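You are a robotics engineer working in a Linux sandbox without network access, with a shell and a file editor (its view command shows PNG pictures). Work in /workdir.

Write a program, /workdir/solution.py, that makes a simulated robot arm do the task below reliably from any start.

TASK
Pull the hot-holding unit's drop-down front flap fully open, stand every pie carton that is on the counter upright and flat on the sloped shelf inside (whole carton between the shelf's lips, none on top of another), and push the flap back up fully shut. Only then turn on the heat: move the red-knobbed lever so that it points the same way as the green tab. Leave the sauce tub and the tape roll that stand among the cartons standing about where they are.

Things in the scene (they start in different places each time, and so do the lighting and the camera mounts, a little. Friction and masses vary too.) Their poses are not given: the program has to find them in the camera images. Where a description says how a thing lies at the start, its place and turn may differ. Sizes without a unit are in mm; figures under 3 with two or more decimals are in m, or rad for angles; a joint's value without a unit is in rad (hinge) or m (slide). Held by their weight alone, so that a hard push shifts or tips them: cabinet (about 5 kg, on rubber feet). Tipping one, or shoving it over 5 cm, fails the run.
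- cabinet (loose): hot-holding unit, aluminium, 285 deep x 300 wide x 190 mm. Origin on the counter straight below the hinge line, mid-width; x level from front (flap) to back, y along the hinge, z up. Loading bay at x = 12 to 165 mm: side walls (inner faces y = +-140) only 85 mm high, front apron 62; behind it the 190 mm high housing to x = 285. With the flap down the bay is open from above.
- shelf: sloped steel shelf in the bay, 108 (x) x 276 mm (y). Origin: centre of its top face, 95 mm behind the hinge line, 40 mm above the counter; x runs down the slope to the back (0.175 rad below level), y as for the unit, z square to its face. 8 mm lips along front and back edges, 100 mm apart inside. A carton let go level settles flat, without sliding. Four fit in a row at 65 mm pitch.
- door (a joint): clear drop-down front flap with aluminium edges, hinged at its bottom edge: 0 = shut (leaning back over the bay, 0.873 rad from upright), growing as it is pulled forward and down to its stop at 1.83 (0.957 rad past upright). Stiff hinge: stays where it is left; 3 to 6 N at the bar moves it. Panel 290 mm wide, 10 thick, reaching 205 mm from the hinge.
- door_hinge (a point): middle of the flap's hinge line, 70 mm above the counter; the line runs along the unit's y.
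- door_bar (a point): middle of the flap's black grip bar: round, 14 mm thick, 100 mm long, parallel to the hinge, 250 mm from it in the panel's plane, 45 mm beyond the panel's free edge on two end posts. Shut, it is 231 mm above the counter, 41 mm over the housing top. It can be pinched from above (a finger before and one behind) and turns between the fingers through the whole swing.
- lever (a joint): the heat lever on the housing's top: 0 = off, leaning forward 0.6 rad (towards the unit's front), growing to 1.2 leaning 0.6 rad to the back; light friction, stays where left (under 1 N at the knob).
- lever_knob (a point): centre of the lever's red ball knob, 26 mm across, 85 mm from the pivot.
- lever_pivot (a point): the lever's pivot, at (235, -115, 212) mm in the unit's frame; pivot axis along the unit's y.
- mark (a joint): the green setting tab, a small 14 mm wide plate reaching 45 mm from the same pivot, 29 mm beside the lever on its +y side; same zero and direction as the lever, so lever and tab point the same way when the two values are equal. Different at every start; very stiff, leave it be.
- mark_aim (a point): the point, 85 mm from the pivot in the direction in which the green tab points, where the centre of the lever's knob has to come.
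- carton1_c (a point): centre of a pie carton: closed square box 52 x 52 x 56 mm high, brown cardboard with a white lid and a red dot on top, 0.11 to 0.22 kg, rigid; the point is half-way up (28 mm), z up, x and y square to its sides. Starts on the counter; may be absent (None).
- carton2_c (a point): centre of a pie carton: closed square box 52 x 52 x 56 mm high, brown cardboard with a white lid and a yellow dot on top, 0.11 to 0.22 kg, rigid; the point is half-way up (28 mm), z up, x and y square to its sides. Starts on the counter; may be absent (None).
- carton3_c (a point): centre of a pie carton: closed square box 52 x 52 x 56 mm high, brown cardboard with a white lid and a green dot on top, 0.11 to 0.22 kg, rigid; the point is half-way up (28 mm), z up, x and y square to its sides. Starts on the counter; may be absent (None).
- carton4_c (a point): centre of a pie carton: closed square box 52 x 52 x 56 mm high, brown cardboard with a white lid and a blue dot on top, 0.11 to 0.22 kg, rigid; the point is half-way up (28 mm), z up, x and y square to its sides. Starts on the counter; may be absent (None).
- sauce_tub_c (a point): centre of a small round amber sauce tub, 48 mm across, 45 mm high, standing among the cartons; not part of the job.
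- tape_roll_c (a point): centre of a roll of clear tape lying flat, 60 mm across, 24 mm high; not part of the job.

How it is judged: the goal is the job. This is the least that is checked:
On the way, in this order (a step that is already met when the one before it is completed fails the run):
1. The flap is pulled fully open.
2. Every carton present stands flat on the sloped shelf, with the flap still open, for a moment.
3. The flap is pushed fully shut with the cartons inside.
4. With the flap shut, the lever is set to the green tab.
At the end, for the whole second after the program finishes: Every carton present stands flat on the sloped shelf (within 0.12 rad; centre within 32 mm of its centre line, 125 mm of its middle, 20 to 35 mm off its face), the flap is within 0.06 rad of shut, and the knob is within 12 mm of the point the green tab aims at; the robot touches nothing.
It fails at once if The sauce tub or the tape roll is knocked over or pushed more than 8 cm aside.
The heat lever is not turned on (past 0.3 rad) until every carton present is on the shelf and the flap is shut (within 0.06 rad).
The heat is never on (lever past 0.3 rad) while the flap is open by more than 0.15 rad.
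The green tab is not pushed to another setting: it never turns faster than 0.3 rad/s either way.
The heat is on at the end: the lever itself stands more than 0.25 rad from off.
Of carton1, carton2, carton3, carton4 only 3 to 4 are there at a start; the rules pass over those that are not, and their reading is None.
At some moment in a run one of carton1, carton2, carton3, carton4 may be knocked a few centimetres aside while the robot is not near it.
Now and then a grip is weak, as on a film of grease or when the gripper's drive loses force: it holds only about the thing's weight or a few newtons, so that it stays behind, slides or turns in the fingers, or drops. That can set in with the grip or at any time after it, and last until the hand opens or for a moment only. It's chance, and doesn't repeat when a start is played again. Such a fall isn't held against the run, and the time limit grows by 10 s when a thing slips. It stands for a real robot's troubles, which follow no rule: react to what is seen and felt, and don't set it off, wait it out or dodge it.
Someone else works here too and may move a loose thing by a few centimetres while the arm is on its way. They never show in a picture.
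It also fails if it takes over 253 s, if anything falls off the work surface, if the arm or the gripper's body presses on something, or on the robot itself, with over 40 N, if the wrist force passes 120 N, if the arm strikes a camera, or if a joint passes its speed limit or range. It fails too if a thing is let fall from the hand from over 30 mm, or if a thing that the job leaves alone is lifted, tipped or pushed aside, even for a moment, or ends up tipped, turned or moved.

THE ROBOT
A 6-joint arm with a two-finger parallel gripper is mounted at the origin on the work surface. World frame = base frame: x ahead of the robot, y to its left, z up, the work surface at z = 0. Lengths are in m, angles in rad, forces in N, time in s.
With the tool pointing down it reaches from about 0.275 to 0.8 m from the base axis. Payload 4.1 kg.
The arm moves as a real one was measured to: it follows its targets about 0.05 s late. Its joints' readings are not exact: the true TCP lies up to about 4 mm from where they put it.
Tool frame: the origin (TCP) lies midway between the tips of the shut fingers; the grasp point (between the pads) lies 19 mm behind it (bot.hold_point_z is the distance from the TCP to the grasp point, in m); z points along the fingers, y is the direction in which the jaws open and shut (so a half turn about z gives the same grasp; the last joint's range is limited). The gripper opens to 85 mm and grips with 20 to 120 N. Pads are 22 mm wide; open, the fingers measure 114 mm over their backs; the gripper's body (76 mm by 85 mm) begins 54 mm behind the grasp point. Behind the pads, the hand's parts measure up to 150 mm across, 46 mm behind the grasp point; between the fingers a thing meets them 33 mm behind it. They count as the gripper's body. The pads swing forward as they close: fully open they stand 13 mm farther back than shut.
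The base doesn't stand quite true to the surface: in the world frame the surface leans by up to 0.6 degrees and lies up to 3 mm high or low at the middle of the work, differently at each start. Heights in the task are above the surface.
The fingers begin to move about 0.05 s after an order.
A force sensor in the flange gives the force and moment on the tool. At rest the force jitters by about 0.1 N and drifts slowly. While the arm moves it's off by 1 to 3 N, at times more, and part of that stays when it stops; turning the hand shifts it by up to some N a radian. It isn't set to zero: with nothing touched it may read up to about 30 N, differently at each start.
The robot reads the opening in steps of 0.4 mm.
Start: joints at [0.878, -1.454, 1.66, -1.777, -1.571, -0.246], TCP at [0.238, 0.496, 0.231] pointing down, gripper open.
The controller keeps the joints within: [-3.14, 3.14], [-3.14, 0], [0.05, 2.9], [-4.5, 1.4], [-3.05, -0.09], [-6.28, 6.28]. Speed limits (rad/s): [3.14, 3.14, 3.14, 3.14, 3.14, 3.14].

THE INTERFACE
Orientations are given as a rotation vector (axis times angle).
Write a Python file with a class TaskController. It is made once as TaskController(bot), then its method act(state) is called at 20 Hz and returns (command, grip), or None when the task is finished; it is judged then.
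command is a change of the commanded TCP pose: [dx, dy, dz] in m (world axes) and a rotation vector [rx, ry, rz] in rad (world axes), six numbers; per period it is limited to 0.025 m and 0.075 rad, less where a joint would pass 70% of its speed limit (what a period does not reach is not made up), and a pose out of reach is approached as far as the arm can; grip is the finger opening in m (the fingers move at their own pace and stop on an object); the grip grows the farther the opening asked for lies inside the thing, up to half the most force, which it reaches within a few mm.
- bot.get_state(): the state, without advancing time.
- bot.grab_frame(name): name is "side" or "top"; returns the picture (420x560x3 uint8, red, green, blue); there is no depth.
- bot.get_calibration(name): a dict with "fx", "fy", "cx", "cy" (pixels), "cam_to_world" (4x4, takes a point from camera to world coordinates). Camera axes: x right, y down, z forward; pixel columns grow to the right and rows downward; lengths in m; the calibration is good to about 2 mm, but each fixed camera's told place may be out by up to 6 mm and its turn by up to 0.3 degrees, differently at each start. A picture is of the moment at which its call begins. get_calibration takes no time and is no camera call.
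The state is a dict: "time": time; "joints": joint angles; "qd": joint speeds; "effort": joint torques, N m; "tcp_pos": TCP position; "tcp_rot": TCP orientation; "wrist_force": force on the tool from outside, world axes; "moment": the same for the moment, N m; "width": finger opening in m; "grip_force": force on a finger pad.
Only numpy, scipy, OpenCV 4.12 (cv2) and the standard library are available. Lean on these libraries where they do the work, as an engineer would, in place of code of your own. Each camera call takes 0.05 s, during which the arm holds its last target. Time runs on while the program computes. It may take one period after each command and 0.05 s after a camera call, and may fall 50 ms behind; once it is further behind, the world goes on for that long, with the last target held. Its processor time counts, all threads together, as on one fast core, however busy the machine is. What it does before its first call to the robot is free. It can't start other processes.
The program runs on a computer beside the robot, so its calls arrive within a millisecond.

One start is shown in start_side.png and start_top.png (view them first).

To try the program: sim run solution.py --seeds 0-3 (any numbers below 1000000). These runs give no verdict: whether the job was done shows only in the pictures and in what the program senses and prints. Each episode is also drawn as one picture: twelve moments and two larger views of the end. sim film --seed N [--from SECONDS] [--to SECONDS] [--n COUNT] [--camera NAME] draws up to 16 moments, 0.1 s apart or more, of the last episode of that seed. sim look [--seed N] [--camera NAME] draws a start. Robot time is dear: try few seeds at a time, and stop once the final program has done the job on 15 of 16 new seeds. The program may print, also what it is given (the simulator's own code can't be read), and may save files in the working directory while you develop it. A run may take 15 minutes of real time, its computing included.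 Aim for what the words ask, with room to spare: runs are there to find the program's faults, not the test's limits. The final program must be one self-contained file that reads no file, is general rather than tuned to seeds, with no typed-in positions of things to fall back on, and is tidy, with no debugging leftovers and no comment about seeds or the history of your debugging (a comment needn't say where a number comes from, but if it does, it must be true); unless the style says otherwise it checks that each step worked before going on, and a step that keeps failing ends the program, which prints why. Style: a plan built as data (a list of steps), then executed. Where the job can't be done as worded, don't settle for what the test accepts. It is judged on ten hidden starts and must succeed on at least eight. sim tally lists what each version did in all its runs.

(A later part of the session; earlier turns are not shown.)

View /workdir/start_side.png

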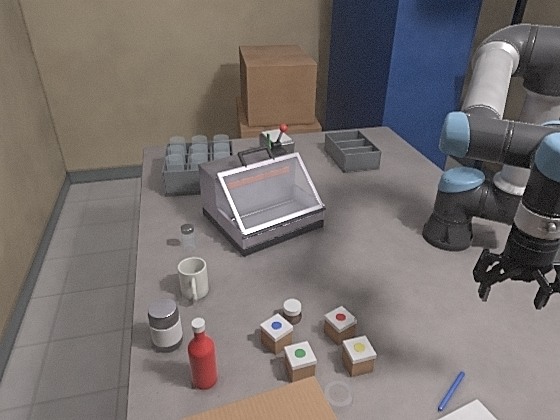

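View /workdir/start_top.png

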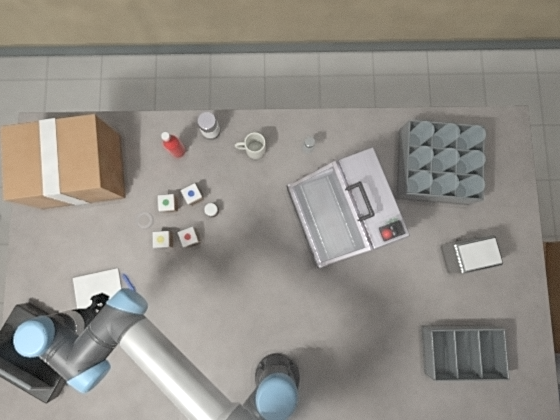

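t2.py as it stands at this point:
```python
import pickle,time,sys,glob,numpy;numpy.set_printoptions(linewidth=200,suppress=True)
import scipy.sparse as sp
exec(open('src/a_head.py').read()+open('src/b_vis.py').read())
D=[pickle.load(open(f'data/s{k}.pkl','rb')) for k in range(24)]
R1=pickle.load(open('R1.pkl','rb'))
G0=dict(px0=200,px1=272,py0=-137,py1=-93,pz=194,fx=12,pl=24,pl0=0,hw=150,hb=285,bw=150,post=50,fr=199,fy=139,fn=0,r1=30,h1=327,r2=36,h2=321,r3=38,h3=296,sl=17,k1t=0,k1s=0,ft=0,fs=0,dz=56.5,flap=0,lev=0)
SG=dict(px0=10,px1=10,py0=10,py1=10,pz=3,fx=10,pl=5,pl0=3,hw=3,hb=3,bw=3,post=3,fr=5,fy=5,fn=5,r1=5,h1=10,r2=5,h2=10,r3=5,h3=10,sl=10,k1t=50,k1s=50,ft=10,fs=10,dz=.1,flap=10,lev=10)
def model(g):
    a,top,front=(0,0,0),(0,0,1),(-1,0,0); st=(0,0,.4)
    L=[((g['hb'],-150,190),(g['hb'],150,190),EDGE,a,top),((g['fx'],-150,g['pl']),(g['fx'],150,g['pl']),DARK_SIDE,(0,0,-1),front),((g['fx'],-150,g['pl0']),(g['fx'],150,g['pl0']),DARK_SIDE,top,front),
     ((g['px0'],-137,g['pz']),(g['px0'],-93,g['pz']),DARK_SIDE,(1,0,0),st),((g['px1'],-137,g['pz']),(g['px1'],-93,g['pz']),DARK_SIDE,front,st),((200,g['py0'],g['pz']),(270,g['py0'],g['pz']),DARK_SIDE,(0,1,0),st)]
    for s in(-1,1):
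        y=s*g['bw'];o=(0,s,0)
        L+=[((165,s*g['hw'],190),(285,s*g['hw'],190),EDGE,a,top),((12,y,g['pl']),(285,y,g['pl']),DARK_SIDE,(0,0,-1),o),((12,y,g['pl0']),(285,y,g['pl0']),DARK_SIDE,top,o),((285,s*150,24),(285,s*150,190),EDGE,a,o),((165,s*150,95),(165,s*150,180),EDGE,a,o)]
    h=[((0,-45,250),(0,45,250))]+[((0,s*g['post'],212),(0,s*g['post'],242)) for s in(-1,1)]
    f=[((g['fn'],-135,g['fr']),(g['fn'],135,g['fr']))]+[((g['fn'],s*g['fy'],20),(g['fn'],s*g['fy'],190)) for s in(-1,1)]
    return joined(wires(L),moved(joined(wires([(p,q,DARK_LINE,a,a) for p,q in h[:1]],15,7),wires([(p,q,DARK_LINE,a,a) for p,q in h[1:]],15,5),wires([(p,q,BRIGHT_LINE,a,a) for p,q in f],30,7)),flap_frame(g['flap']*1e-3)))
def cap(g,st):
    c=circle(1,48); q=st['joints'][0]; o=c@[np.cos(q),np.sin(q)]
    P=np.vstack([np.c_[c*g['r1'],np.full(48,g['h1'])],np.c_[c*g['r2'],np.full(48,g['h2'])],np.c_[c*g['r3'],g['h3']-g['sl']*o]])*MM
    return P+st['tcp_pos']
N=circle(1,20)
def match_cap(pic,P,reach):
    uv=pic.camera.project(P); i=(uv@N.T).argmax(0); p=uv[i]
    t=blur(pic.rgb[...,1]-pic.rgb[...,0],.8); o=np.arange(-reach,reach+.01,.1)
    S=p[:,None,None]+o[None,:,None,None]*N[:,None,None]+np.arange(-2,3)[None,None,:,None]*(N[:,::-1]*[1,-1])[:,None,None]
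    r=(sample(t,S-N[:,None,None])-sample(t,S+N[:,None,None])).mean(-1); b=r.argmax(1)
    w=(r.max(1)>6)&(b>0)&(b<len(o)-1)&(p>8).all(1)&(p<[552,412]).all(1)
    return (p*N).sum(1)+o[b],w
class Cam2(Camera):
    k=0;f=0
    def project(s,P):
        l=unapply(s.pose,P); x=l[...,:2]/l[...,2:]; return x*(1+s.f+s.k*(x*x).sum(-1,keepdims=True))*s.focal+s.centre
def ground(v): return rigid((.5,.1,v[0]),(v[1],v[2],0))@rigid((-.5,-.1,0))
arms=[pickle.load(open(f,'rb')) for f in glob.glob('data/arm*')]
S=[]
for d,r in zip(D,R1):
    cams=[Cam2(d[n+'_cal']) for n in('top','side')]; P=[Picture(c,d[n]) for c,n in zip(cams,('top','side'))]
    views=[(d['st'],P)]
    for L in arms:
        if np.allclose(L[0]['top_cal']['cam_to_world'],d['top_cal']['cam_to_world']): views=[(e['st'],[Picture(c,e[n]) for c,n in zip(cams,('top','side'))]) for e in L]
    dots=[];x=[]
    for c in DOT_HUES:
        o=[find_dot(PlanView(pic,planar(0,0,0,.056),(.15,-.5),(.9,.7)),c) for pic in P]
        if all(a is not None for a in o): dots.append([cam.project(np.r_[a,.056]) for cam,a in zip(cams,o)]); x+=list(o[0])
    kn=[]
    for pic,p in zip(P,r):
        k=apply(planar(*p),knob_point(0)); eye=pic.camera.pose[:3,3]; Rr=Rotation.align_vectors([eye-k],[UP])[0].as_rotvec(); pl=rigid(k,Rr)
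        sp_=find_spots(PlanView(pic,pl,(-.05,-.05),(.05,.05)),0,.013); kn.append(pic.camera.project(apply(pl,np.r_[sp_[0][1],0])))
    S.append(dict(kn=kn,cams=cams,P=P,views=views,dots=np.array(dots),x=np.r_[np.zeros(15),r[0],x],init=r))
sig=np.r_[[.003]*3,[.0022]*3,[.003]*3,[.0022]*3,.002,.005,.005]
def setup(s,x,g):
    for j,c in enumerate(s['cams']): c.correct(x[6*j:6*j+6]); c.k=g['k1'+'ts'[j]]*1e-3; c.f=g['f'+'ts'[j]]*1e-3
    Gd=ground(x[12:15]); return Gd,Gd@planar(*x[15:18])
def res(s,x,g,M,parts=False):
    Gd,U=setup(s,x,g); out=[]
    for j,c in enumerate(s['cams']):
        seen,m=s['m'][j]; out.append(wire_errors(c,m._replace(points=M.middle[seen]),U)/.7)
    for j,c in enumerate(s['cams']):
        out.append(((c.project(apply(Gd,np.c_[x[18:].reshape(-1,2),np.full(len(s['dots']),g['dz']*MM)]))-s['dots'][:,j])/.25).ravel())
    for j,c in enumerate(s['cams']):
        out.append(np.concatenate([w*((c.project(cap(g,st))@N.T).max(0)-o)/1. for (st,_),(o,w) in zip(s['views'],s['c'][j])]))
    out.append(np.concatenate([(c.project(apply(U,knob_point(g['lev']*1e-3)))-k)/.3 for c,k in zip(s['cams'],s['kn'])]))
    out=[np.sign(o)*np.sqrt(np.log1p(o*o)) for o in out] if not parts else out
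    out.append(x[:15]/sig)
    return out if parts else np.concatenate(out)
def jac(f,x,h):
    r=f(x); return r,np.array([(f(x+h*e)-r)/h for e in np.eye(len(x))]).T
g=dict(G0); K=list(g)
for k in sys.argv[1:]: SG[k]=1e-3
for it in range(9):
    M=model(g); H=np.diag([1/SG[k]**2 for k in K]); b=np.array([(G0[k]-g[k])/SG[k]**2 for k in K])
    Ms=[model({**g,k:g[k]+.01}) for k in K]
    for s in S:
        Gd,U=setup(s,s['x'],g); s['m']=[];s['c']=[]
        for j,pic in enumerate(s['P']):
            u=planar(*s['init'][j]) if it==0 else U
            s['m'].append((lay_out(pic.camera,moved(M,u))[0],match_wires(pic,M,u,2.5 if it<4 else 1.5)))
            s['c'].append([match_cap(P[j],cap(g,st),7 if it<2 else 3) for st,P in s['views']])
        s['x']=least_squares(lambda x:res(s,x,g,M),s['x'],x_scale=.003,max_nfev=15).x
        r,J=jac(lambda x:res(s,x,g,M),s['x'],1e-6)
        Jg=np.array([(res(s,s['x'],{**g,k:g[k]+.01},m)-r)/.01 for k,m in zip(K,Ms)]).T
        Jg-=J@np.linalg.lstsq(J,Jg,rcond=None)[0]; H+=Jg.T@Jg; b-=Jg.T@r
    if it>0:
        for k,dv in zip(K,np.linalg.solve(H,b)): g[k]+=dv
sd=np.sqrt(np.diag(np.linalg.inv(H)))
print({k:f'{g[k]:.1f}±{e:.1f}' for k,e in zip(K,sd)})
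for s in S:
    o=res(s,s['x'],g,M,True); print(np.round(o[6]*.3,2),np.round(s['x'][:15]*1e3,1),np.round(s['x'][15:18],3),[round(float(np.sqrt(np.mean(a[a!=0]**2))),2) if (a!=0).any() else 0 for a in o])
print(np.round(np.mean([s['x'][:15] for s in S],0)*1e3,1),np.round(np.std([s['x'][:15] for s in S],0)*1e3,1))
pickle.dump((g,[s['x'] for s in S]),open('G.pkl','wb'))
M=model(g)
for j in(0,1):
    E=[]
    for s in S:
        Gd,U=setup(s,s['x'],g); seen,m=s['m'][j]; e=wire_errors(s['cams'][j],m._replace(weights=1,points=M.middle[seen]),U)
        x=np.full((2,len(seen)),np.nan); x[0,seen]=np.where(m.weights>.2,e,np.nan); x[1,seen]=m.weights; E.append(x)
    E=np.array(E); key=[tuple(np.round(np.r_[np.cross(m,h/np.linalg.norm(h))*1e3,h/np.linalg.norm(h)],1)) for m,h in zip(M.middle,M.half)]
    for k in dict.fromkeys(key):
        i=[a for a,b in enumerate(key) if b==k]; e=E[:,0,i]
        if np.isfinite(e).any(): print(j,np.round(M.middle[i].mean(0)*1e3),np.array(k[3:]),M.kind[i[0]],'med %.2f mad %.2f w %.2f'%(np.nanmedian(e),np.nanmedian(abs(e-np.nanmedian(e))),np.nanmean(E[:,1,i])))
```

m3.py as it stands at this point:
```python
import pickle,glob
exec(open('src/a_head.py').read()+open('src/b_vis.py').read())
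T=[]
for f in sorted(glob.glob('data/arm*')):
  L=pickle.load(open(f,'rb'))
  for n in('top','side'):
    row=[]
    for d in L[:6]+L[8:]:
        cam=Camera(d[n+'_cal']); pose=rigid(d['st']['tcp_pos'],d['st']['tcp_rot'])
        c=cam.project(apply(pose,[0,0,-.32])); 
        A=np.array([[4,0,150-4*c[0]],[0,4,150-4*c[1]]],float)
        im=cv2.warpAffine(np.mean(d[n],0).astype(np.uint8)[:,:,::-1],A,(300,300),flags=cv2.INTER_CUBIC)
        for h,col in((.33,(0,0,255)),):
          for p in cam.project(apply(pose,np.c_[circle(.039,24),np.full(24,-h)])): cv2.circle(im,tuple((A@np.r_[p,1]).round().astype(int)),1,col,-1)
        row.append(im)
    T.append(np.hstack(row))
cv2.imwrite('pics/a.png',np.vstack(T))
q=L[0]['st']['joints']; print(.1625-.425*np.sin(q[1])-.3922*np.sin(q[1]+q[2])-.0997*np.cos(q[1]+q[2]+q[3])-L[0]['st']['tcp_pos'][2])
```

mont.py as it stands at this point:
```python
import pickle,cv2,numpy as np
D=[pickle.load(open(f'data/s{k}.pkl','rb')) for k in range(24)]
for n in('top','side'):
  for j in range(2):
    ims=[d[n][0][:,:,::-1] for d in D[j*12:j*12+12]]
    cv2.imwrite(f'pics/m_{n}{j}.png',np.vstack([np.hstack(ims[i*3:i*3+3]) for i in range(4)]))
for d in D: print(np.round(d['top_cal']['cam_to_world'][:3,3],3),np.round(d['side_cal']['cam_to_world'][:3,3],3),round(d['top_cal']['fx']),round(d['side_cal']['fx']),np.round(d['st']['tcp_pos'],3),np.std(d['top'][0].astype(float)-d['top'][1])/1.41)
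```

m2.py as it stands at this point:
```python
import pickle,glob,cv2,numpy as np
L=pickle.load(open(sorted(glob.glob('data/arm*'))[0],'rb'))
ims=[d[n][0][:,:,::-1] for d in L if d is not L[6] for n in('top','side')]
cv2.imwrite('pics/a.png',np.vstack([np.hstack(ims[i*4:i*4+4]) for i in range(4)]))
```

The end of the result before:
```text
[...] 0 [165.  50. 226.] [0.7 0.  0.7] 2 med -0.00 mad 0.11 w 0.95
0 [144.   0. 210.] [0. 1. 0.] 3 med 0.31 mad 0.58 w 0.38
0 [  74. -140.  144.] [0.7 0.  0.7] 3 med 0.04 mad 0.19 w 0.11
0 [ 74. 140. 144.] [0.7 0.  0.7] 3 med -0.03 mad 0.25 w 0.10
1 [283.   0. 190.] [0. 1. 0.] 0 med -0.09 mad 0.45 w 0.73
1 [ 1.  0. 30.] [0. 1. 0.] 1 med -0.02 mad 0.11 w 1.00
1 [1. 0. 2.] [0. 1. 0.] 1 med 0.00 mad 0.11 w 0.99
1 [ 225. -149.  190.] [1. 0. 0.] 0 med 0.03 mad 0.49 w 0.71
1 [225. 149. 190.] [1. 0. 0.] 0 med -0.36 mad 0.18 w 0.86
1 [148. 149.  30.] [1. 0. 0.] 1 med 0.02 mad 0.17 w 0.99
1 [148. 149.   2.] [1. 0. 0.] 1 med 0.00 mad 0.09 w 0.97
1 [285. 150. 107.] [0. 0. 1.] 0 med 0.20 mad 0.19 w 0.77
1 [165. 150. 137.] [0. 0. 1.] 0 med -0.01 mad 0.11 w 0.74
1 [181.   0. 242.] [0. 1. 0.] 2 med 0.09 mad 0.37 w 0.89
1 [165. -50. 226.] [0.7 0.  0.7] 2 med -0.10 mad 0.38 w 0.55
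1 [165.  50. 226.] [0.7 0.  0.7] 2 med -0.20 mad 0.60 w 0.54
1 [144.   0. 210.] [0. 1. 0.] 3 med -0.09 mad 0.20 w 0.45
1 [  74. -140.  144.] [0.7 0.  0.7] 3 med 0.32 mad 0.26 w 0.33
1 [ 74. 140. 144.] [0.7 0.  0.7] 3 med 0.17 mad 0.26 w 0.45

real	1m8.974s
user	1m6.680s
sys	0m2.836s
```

```bash
cd /workdir; python3 - <<'E'
s=open('t2.py').read()
s=s.replace("np.r_[np.zeros(15),r[0],x]","np.r_[np.zeros(15),r[0],.06,.06,x]").replace("x[18:]","x[20:]").replace("s['x'][15:18]","s['x'][15:20]")
s=s.replace("knob_point(g['lev']*1e-3)","knob_point(x[19])")
s=s.replace("def res(","def fl(M,a):\n    m=M.middle.copy(); k=M.kind>=2; T=flap_frame(a)@np.linalg.inv(flap_frame(0)); m[k]=apply(T,m[k]); return M._replace(middle=m)\ndef res(")
s=s.replace("Gd,U=setup(s,x,g); out=[]","Gd,U=setup(s,x,g); out=[]; M=fl(M,x[18])")
s=s.replace("match_wires(pic,M,u,","match_wires(pic,fl(M,s['x'][18]),u,").replace("points=M.middle[seen]),U)\n        x=np","points=fl(M,s['x'][18]).middle[seen]),U)\n        x=np")
s=s.replace("px1=272","px1=271").replace("fx=12,pl=24","fx=0,pl=28").replace("u=planar(*s['init'][j]) if it==0 else U","u=planar(*s['init'][j])@planar(.005,0,0) if it==0 else U").replace("2.5 if it<4","3 if it<4")
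open('t2.py','w').write(s)
E
time OMP_NUM_THREADS=1 python3 t2.py k1t k1s ft fs flap lev
```

```text
{'px0': '200.3±1.0', 'px1': '271.9±1.2', 'py0': '-137.7±0.4', 'py1': '-93.0±10.0', 'pz': '194.5±2.8', 'fx': '2.1±1.7', 'pl': '29.4±1.4', 'pl0': '1.3±1.4', 'hw': '148.5±0.2', 'hb': '283.4±0.3', 'bw': '149.0±0.8', 'post': '49.8±0.2', 'fr': '200.9±0.3', 'fy': '140.0±0.3', 'fn': '-4.7±0.6', 'r1': '29.0±1.7', 'h1': '328.2±1.1', 'r2': '35.4±0.3', 'h2': '321.8±0.7', 'r3': '38.2±0.1', 'h3': '294.5±0.5', 'sl': '16.9±0.4', 'k1t': '0.0±0.0', 'k1s': '0.0±0.0', 'ft': '-0.0±0.0', 'fs': '0.0±0.0', 'dz': '56.5±0.1', 'flap': '0.0±0.0', 'lev': '0.0±0.0'}
[ 35.17  -8.96 -16.16  -0.  ] [ 1.2  5.   1.1 -0.5  1.4 -1.5 -0.2 -2.9 -1.7 -0.6 -0.4  4.9  0.7  8.5  1.9] [ 0.52  -0.088 -1.345  0.086  1.697] [0.22, 0.61, 0.2, 0.18, 0.42, 0.55, 66.21, 0.95]
[ 0.08  0.15 -0.17  0.43] [ 0.2  1.  -1.8  0.5  0.1  0.2 -1.2 -0.6  3.2  0.2 -1.  -1.5 -1.2 -1.5 -1.7] [ 0.51  -0.136 -1.211  0.036  0.078] [0.39, 0.19, 0.27, 0.22, 0.29, 0.22, 0.82, 0.46]
[ 0.07  0.01 -0.1   0.31] [ 1.7  3.6  0.9 -0.6  0.5 -2.3  2.5 -4.4  0.2  3.   2.1 -0.6 -0.2  4.9 -0.3] [ 0.518 -0.127 -1.328 -0.001  0.113] [0.29, 0.39, 0.2, 0.18, 0.4, 0.23, 0.55, 0.8]
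[ 0.08 -0.07  0.04  0.5 ] [ 5.3 -2.2 -1.4  2.3  3.8  1.7  0.9 -3.8 -1.6 -2.7 -1.6  2.6 -0.3  0.2  7.8] [ 0.479 -0.095 -1.115  0.006  0.128] [0.31, 0.58, 0.09, 0.07, 0.42, 0.49, 0.85, 1.05]
[-0.05 -0.05  0.4  -0.19] [-1.3 -3.7 -1.9  0.2  0.1 -0.4 -1.2  0.5 -0.7 -0.3  0.6  1.   0.5  7.9 -2.8] [ 0.584 -0.049 -1.293  0.087  0.072] [0.27, 0.47, 0.26, 0.18, 0.28, 0.22, 0.74, 0.61]
[ 34.12  -8.69 -15.85  -0.  ] [ 0.  -1.9 -1.7  0.7  0.3 -2.   0.5 -0.9 -0.1 -0.3  1.6  2.1 -0.2  3.2  7.3] [ 0.514 -0.124 -1.333  0.033  1.675] [0.38, 0.48, 0.2, 0.15, 0.34, 0.24, 64.35, 0.62]
[ 0.06 -0.06  0.05  0.89] [ 1.1 -0.1 -1.5  0.   0.7 -2.4 -0.2  0.2 -0.3  1.3  1.2  2.2 -1.3  9.4  3. ] [ 0.554 -0.119 -1.284  0.094  0.015] [0.27, 0.51, 0.16, 0.12, 0.57, 0.45, 1.49, 0.72]
[-0.03 -0.34 -0.1   1.47] [-1.1 -2.2  0.6  1.4  0.2  2.2 -2.1 -1.8  1.7 -0.2 -2.2 -1.7  1.5  0.6  3.1] [ 0.542 -0.119 -1.258  0.04   0.014] [0.31, 0.61, 0.27, 0.17, 0.38, 0.35, 2.51, 0.63]
[0.15 0.09 0.05 0.78] [-0.4  0.3  0.2 -0.5 -0.2  0.2 -0.6  2.6 -1.3 -1.5 -0.8  1.4  0.7 -0.3  5.7] [ 0.49  -0.132 -1.158  0.042  0.096] [0.39, 0.39, 0.17, 0.12, 0.21, 0.12, 1.33, 0.48]
[ 0.12 -0.05  0.17  0.86] [ 2.3  4.7  1.2 -1.7  0.3 -3.5  1.4 -4.4 -0.   2.4  1.   2.2 -2.2 -1.6  7.8] [ 0.521 -0.113 -1.153  0.059  0.087] [0.24, 0.48, 0.14, 0.11, 0.62, 0.08, 1.47, 1.0]
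[ 0.02 -0.25  0.02  1.25] [-0.1  0.6  0.9  0.  -0.  -1.7 -1.5 -1.7  2.1  1.6 -0.3  1.4  0.1  7.   5.1] [ 0.516 -0.151 -1.315  0.019  0.121] [0.26, 0.5, 0.24, 0.19, 0.38, 0.22, 2.13, 0.62]
[-0.02 -0.33 -0.11  0.98] [-0.3 -4.8  1.5  2.7 -0.5  0.1  3.4  2.5  1.1  0.1  1.8  1.6 -1.9 -2.2 -0.6] [ 0.51  -0.076 -1.341  0.091  0.093] [0.28, 0.57, 0.17, 0.14, 0.24, 0.33, 1.74, 0.77]
[-0.06 -0.31  0.04 -0.05] [ 1.2 -0.9 -0.6 -0.4  0.7 -3.6 -0.4 -0.3  4.  -1.6  2.2  1.6  0.8 -1.8 -2.8] [ 0.552 -0.037 -1.305  0.063  0.131] [0.58, 0.55, 0.32, 0.2, 0.21, 0.3, 0.53, 0.71]
[-17.03   1.8   -0.04  42.48] [ 2.5  2.1  1.9 -1.4  1.4 -1.  -1.6  2.7 -0.6 -0.1 -1.6  2.7 -0.9  4.3  5.8] [ 0.503 -0.124 -1.287  0.1    4.232] [0.16, 0.34, 0.12, 0.09, 0.44, 0.28, 76.33, 0.73]
[ 0.13  0.19 -0.02  0.7 ] [ 3.2 -1.7  1.8  1.1  1.6  0.3  1.8 -1.2 -0.4 -0.6  0.7 -0.8  0.4 -6.1  0.4] [ 0.505 -0.098 -1.135  0.094  0.142] [0.29, 0.62, 0.22, 0.2, 0.31, 0.18, 1.22, 0.58]
[-0.01 -0.04 -0.67  0.06] [ 2.3  0.2  0.4  0.4  1.3  0.2 -2.5 -1.4  1.   1.8 -1.6 -0.5 -0.9  5.3  0.6] [ 0.503 -0.139 -1.338  0.083  0.111] [0.4, 0.35, 0.19, 0.13, 0.3, 0.3, 1.12, 0.55]
[ 34.   -11.81 -17.91  -0.  ] [-1.7 -2.7 -1.2  0.5 -0.7 -0.3  2.6  1.1 -1.8 -1.4  2.2  1.1  0.9 -1.   1.6] [ 0.508 -0.115 -1.269  0.08   1.655] [0.32, 0.38, 0.25, 0.15, 0.17, 0.36, 67.0, 0.56]
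[-0.01 -2.8  -8.23 37.6 ] [ 4.3 -4.3 -0.3  2.1  3.  -0.7 -1.4  2.6  0.9 -1.2  0.4  0.9  0.2  6.2  1.3] [ 0.549 -0.145 -1.259  0.056  3.466] [0.23, 0.57, 0.22, 0.16, 0.47, 0.37, 64.32, 0.82]
[ 0.04 -0.26 -0.66  0.32] [ 0.4  0.4 -0.9 -0.2  0.3 -0.7 -1.5 -2.   1.   1.3  0.  -0.9  0.2  4.9 -3.3] [ 0.464 -0.105 -1.335 -0.008  0.028] [0.33, 0.63, 0.21, 0.18, 0.4, 0.26, 1.29, 0.45]
[ 0.09  0.04 -0.75  0.3 ] [ 1.7  1.8 -1.   0.1  1.2 -0.5  3.6 -0.1  1.4 -1.   1.6 -1.4  1.6  0.9  0.5] [ 0.529 -0.05  -1.334  0.078  0.058] [0.47, 0.45, 0.32, 0.25, 0.25, 0.3, 1.36, 0.56]
[-0.01 -6.02 -8.87 37.46] [-1.1 -0.6  1.2  0.7 -0.8  1.   3.6 -0.3 -0.5 -0.1  0.9 -0.5 -0.  -5.2  0.3] [ 0.468 -0.132 -1.224  0.103 -2.765] [0.3, 0.39, 0.25, 0.25, 0.31, 0.27, 64.95, 0.49]
[0.25 0.12 0.06 0.36] [-0.5 -0.9  2.3 -0.  -0.5 -0.8 -0.7  1.5  0.3  0.2 -0.6  3.1 -1.6 -0.7  5.7] [ 0.486 -0.145 -1.191  0.064  0.115] [0.31, 0.32, 0.19, 0.11, 0.26, 0.26, 0.76, 0.59]
[ 0.1   0.19 -0.05  0.17] [ 4.8  2.9  2.  -2.1  3.  -0.7 -2.2 -3.  -3.3 -0.2 -2.2  1.1 -0.1 -1.5  8.5] [ 0.493 -0.13  -1.332  0.063  0.166] [0.35, 0.32, 0.19, 0.14, 0.41, 0.29, 0.45, 0.96]
[ 0.12 -0.31  0.09  0.32] [-1.7  0.1  1.5 -1.9 -1.4 -2.7  1.1  1.   0.5 -1.3  1.8  3.3  1.6 -2.3  1.3] [ 0.502 -0.081 -1.325  0.041  0.076] [0.37, 0.52, 0.43, 0.21, 0.31, 0.23, 0.78, 0.72]
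[ 1.  -0.1  0.2  0.1  0.7 -0.8  0.2 -0.6  0.2 -0.   0.3  1.1 -0.1  1.6  2.3] [2.  2.6 1.4 1.2 1.2 1.5 1.9 2.1 1.6 1.4 1.4 1.7 1.  4.3 3.5]
0 [283.   0. 190.] [0. 1. 0.] 0 med 0.02 mad 0.17 w 0.94
0 [ 200. -115.  195.] [0. 1. 0.] 1 med 0.03 mad 0.17 w 1.00
0 [ 272. -115.  195.] [0. 1. 0.] 1 med -0.01 mad 0.10 w 1.00
0 [ 235. -138.  195.] [1. 0. 0.] 1 med -0.01 mad 0.10 w 1.00
0 [ 225. -149.  190.] [1. 0. 0.] 0 med -0.10 mad 0.19 w 0.88
0 [225. 149. 190.] [1. 0. 0.] 0 med 0.14 mad 0.19 w 0.91
0 [192.   0. 231.] [0. 1. 0.] 2 med -0.01 mad 0.08 w 1.00
0 [174. -50. 216.] [0.8 0.  0.6] 2 med 0.09 mad 0.19 w 0.99
0 [174.  50. 216.] [0.8 0.  0.6] 2 med 0.05 mad 0.14 w 0.95
0 [151.   0. 203.] [0. 1. 0.] 3 med 0.23 mad 0.60 w 0.30
0 [  77. -140.  141.] [0.8 0.  0.6] 3 med 0.13 mad 0.21 w 0.11
0 [ 77. 140. 141.] [0.8 0.  0.6] 3 med 0.03 mad 0.21 w 0.09
1 [283.   0. 190.] [0. 1. 0.] 0 med -0.20 mad 0.29 w 0.75
1 [ 2.  0. 29.] [0. 1. 0.] 1 med -0.02 mad 0.17 w 1.00
1 [2. 0. 1.] [0. 1. 0.] 1 med 0.00 mad 0.10 w 0.99
1 [ 225. -149.  190.] [1. 0. 0.] 0 med -0.06 mad 0.45 w 0.74
1 [225. 149. 190.] [1. 0. 0.] 0 med -0.31 mad 0.21 w 0.87
1 [148. 149.  29.] [1. 0. 0.] 1 med -0.00 mad 0.11 w 0.99
1 [148. 149.   1.] [1. 0. 0.] 1 med 0.01 mad 0.10 w 0.97
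1 [285. 150. 107.] [0. 0. 1.] 0 med 0.20 mad 0.11 w 0.77
1 [165. 150. 137.] [0. 0. 1.] 0 med 0.01 mad 0.10 w 0.74
1 [192.   0. 231.] [0. 1. 0.] 2 med 0.18 mad 0.16 w 0.90
1 [174. -50. 216.] [0.8 0.  0.6] 2 med -0.68 mad 0.34 w 0.71
1 [174.  50. 216.] [0.8 0.  0.6] 2 med -0.22 mad 0.33 w 0.69
1 [151.   0. 203.] [0. 1. 0.] 3 med -0.10 mad 0.11 w 0.46
1 [  77. -140.  141.] [0.8 0.  0.6] 3 med 0.21 mad 0.20 w 0.36
1 [ 77. 140. 141.] [0.8 0.  0.6] 3 med 0.10 mad 0.22 w 0.47

real	1m14.682s
user	1m12.477s
sys	0m2.835s
```

```bash
cd /workdir; cat > t3.py <<'E'
import pickle,time,sys,glob,numpy;numpy.set_printoptions(linewidth=200,suppress=True)
from scipy.optimize import nnls,minimize
exec(open('src/a_head.py').read()+open('src/b_vis.py').read())
D=[pickle.load(open(f'data/s{k}.pkl','rb')) for k in range(24)]
g,X=pickle.load(open('G.pkl','rb'))
def ground(v): return rigid((.5,.1,v[0]),(v[1],v[2],0))@rigid((-.5,-.1,0))
S=[]
for d,x in zip(D,X):
    U=ground(x[12:15])@planar(*x[15:18]); V=[]
    for j,n in enumerate(('top','side')):
        c=Camera(d[n+'_cal']); c.correct(x[6*j:6*j+6]); pic=Picture(c,d[n])
        u,v=c.project(apply(U,PIVOT+[.005,.029,.02])).round().astype(int)
        rgb=pic.rgb[v-14:v+15,u-14:u+15]
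        V.append(dict(c=c,rgb=rgb,u=np.arange(u-14,u+15),v=np.arange(v-14,v+15),g=rgb[...,1]-np.maximum(rgb[...,0],rgb[...,2])*0-(.65*rgb[...,0]+.35*rgb[...,2])))
    S.append((U,V))
def faces(q):
    lo=np.array([-q['w']/2,q['y']-q['t']/2,q['r0']])*MM; hi=np.array([q['w']/2,q['y']+q['t']/2,q['r1']])*MM; F=[]
    for ax in range(3):
        for s in(-1,1):
            gr=[lo[i]+(hi[i]-lo[i])*(np.arange(n)+.5)/n for i,n in enumerate((5,2,16))]; gr[ax]=[(lo,hi)[s>0][ax]]
            P=np.stack(np.meshgrid(*gr),-1).reshape(-1,3); F.append((P,s*np.eye(3)[ax]*np.prod(np.delete(hi-lo,ax))/len(P)))
    return F
def render(V,U,a,off,q,F,j):
    T=U@lever_frame(a); eye=unapply(T,V['c'].pose[:3,3]); out=[]
    sg=q['s%d'%j]
    for P,n in F:
        w=n@eye/np.linalg.norm(eye)**3*V['c'].focal[0]**2
        if w>0:
            p=V['c'].project(apply(T,P))+off
            out.append((np.exp(-(V['v'][:,None]-p[:,1])**2/2/sg**2)@np.exp(-(V['u'][:,None]-p[:,0])**2/2/sg**2).T*w/(2*np.pi*sg**2)).ravel())
    return np.array(out).T
def resid(V,U,a,off,q,F,j,img=False):
    A=render(V,U,a,off,q,F,j).sum(1); y=V['g'].ravel(); y=np.clip(y-np.median(y),-3,None)
    k=max(A@y/(A@A),0)
    return (A*k).reshape(29,29) if img else (y-A*k)/3
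def fit(U,Vs,q,js,F,a0=None):
    def f(x): return np.concatenate([resid(Vs[j],U,x[0],x[1+2*j:3+2*j],q,F,j) for j in js]+[x[1:]/.25*2])
    if a0 is None: a0=min(np.arange(0,1.25,.1),key=lambda a:(f(np.r_[a,0,0,0,0])**2).sum())
    o=least_squares(f,np.r_[a0,0,0,0,0],loss='soft_l1'); return o
q=dict(w=14,y=29,t=4,r0=0,r1=45,s0=1.,s1=1.)
if __name__=='__main__':
  for it in range(3):
    F=faces(q); O=[fit(U,V,q,(0,1),F) for U,V in S]
    K=['t','r0','r1','s0','s1','w']
    def f(z):
        qq={**q,**dict(zip(K,z))}; F=faces(qq)
        return np.concatenate([resid(V[j],U,o.x[0],o.x[1+2*j:3+2*j],qq,F,j) for (U,V),o in zip(S,O) for j in(0,1)])
    q.update(zip(K,least_squares(f,[q[k] for k in K],loss='soft_l1').x)); print(q)
  F=faces(q);T=[]
  for (U,V) in S:
    o=fit(U,V,q,(0,1),F); a,b=[fit(U,V,q,(j,),F) for j in(0,1)]
    print('%.2f top %.2f side %.2f'%(o.x[0],a.x[0],b.x[0]),o.x[1:].round(2))
    t=[]
    for j in(0,1):
        y=V[j]['g']-np.median(V[j]['g']); m=resid(V[j],U,o.x[0],o.x[1+2*j:3+2*j],q,F,j,True)
        t+=[V[j]['rgb'][...,::-1]]+[np.repeat((60+4*z)[...,None],3,2) for z in(y,m)]
    T.append(np.hstack(t))
  cv2.imwrite('pics/a.png',cv2.resize(np.clip(np.vstack([np.hstack(T[2*i:2*i+2]) for i in range(12)]),0,255).astype(np.uint8),None,fx=5,fy=5,interpolation=cv2.INTER_NEAREST))
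E
time OMP_NUM_THREADS=1 python3 t3.py
```

View /workdir/pics/a.png

```text
{'w': np.float64(17.492598951282893), 'y': 29, 't': np.float64(5.644990542861633), 'r0': np.float64(-1.739307396045356), 'r1': np.float64(43.70837330954423), 's0': np.float64(1.81760337638931), 's1': np.float64(1.539674977045859)}
{'w': np.float64(18.499411606532785), 'y': 29, 't': np.float64(5.446478414379219), 'r0': np.float64(-2.057871816538114), 'r1': np.float64(43.30359416585832), 's0': np.float64(1.8330511480874534), 's1': np.float64(1.5259971363818763)}
{'w': np.float64(18.754559921142892), 'y': 29, 't': np.float64(5.438536029460186), 'r0': np.float64(-2.3011136974032107), 'r1': np.float64(43.04219753882662), 's0': np.float64(1.8321916051412233), 's1': np.float64(1.5179619760341603)}
0.66 top 0.62 side 0.71 [ 0.01  0.14  0.71 -0.02]
0.55 top 0.55 side 0.54 [-0.1   0.05  0.08 -0.24]
0.71 top 0.72 side 0.69 [-0.12 -0.    0.22  1.76]
0.88 top 0.85 side 0.96 [-0.19  0.09  0.08  0.08]
0.91 top 0.92 side 0.90 [ 0.04 -0.12  0.4  -0.3 ]
0.48 top 0.47 side 0.53 [0.   0.57 0.04 0.25]
0.91 top 0.86 side 1.19 [-0.15  0.    0.14  0.1 ]
0.88 top 0.85 side 0.93 [-0.07  0.05  0.56  0.46]
0.89 top 0.91 side 0.86 [-0.2   0.09  0.16 -0.4 ]
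0.56 top 0.58 side 0.53 [ 0.11  0.17 -0.01 -0.38]
1.22 top 1.15 side 1.44 [-0.12  0.23  0.68  1.81]
1.01 top 1.02 side 0.92 [0.06 0.03 0.86 0.02]
0.67 top 0.54 side 0.71 [-0.01  0.39  0.06 -0.56]
0.95 top 0.90 side 1.06 [-0.27 -0.04 -0.37 -0.18]
0.77 top 0.84 side 0.73 [ 0.15 -0.04  0.1  -0.28]
0.68 top 1.60 side 0.67 [0.02 0.04 0.1  0.06]
1.06 top 1.09 side 1.06 [ 0.02  0.11 -0.05 -0.35]
0.77 top 0.75 side 0.84 [-0.26  0.09  0.71  0.36]
0.52 top 0.57 side 0.48 [0.79 0.17 0.08 1.  ]
1.08 top 0.90 side 1.08 [ 0.    0.09  0.33 -0.01]
0.80 top 0.83 side 0.76 [ 0.01  0.06  0.06 -0.37]
1.04 top 0.98 side 1.07 [-0.38  0.04 -0.61 -0.78]
0.96 top 0.90 side 1.01 [-0.01  0.09  0.12  0.09]
0.76 top 0.78 side 0.75 [0.02 0.02 0.05 0.62]

real	0m8.193s
user	0m7.890s
sys	0m0.328s
```

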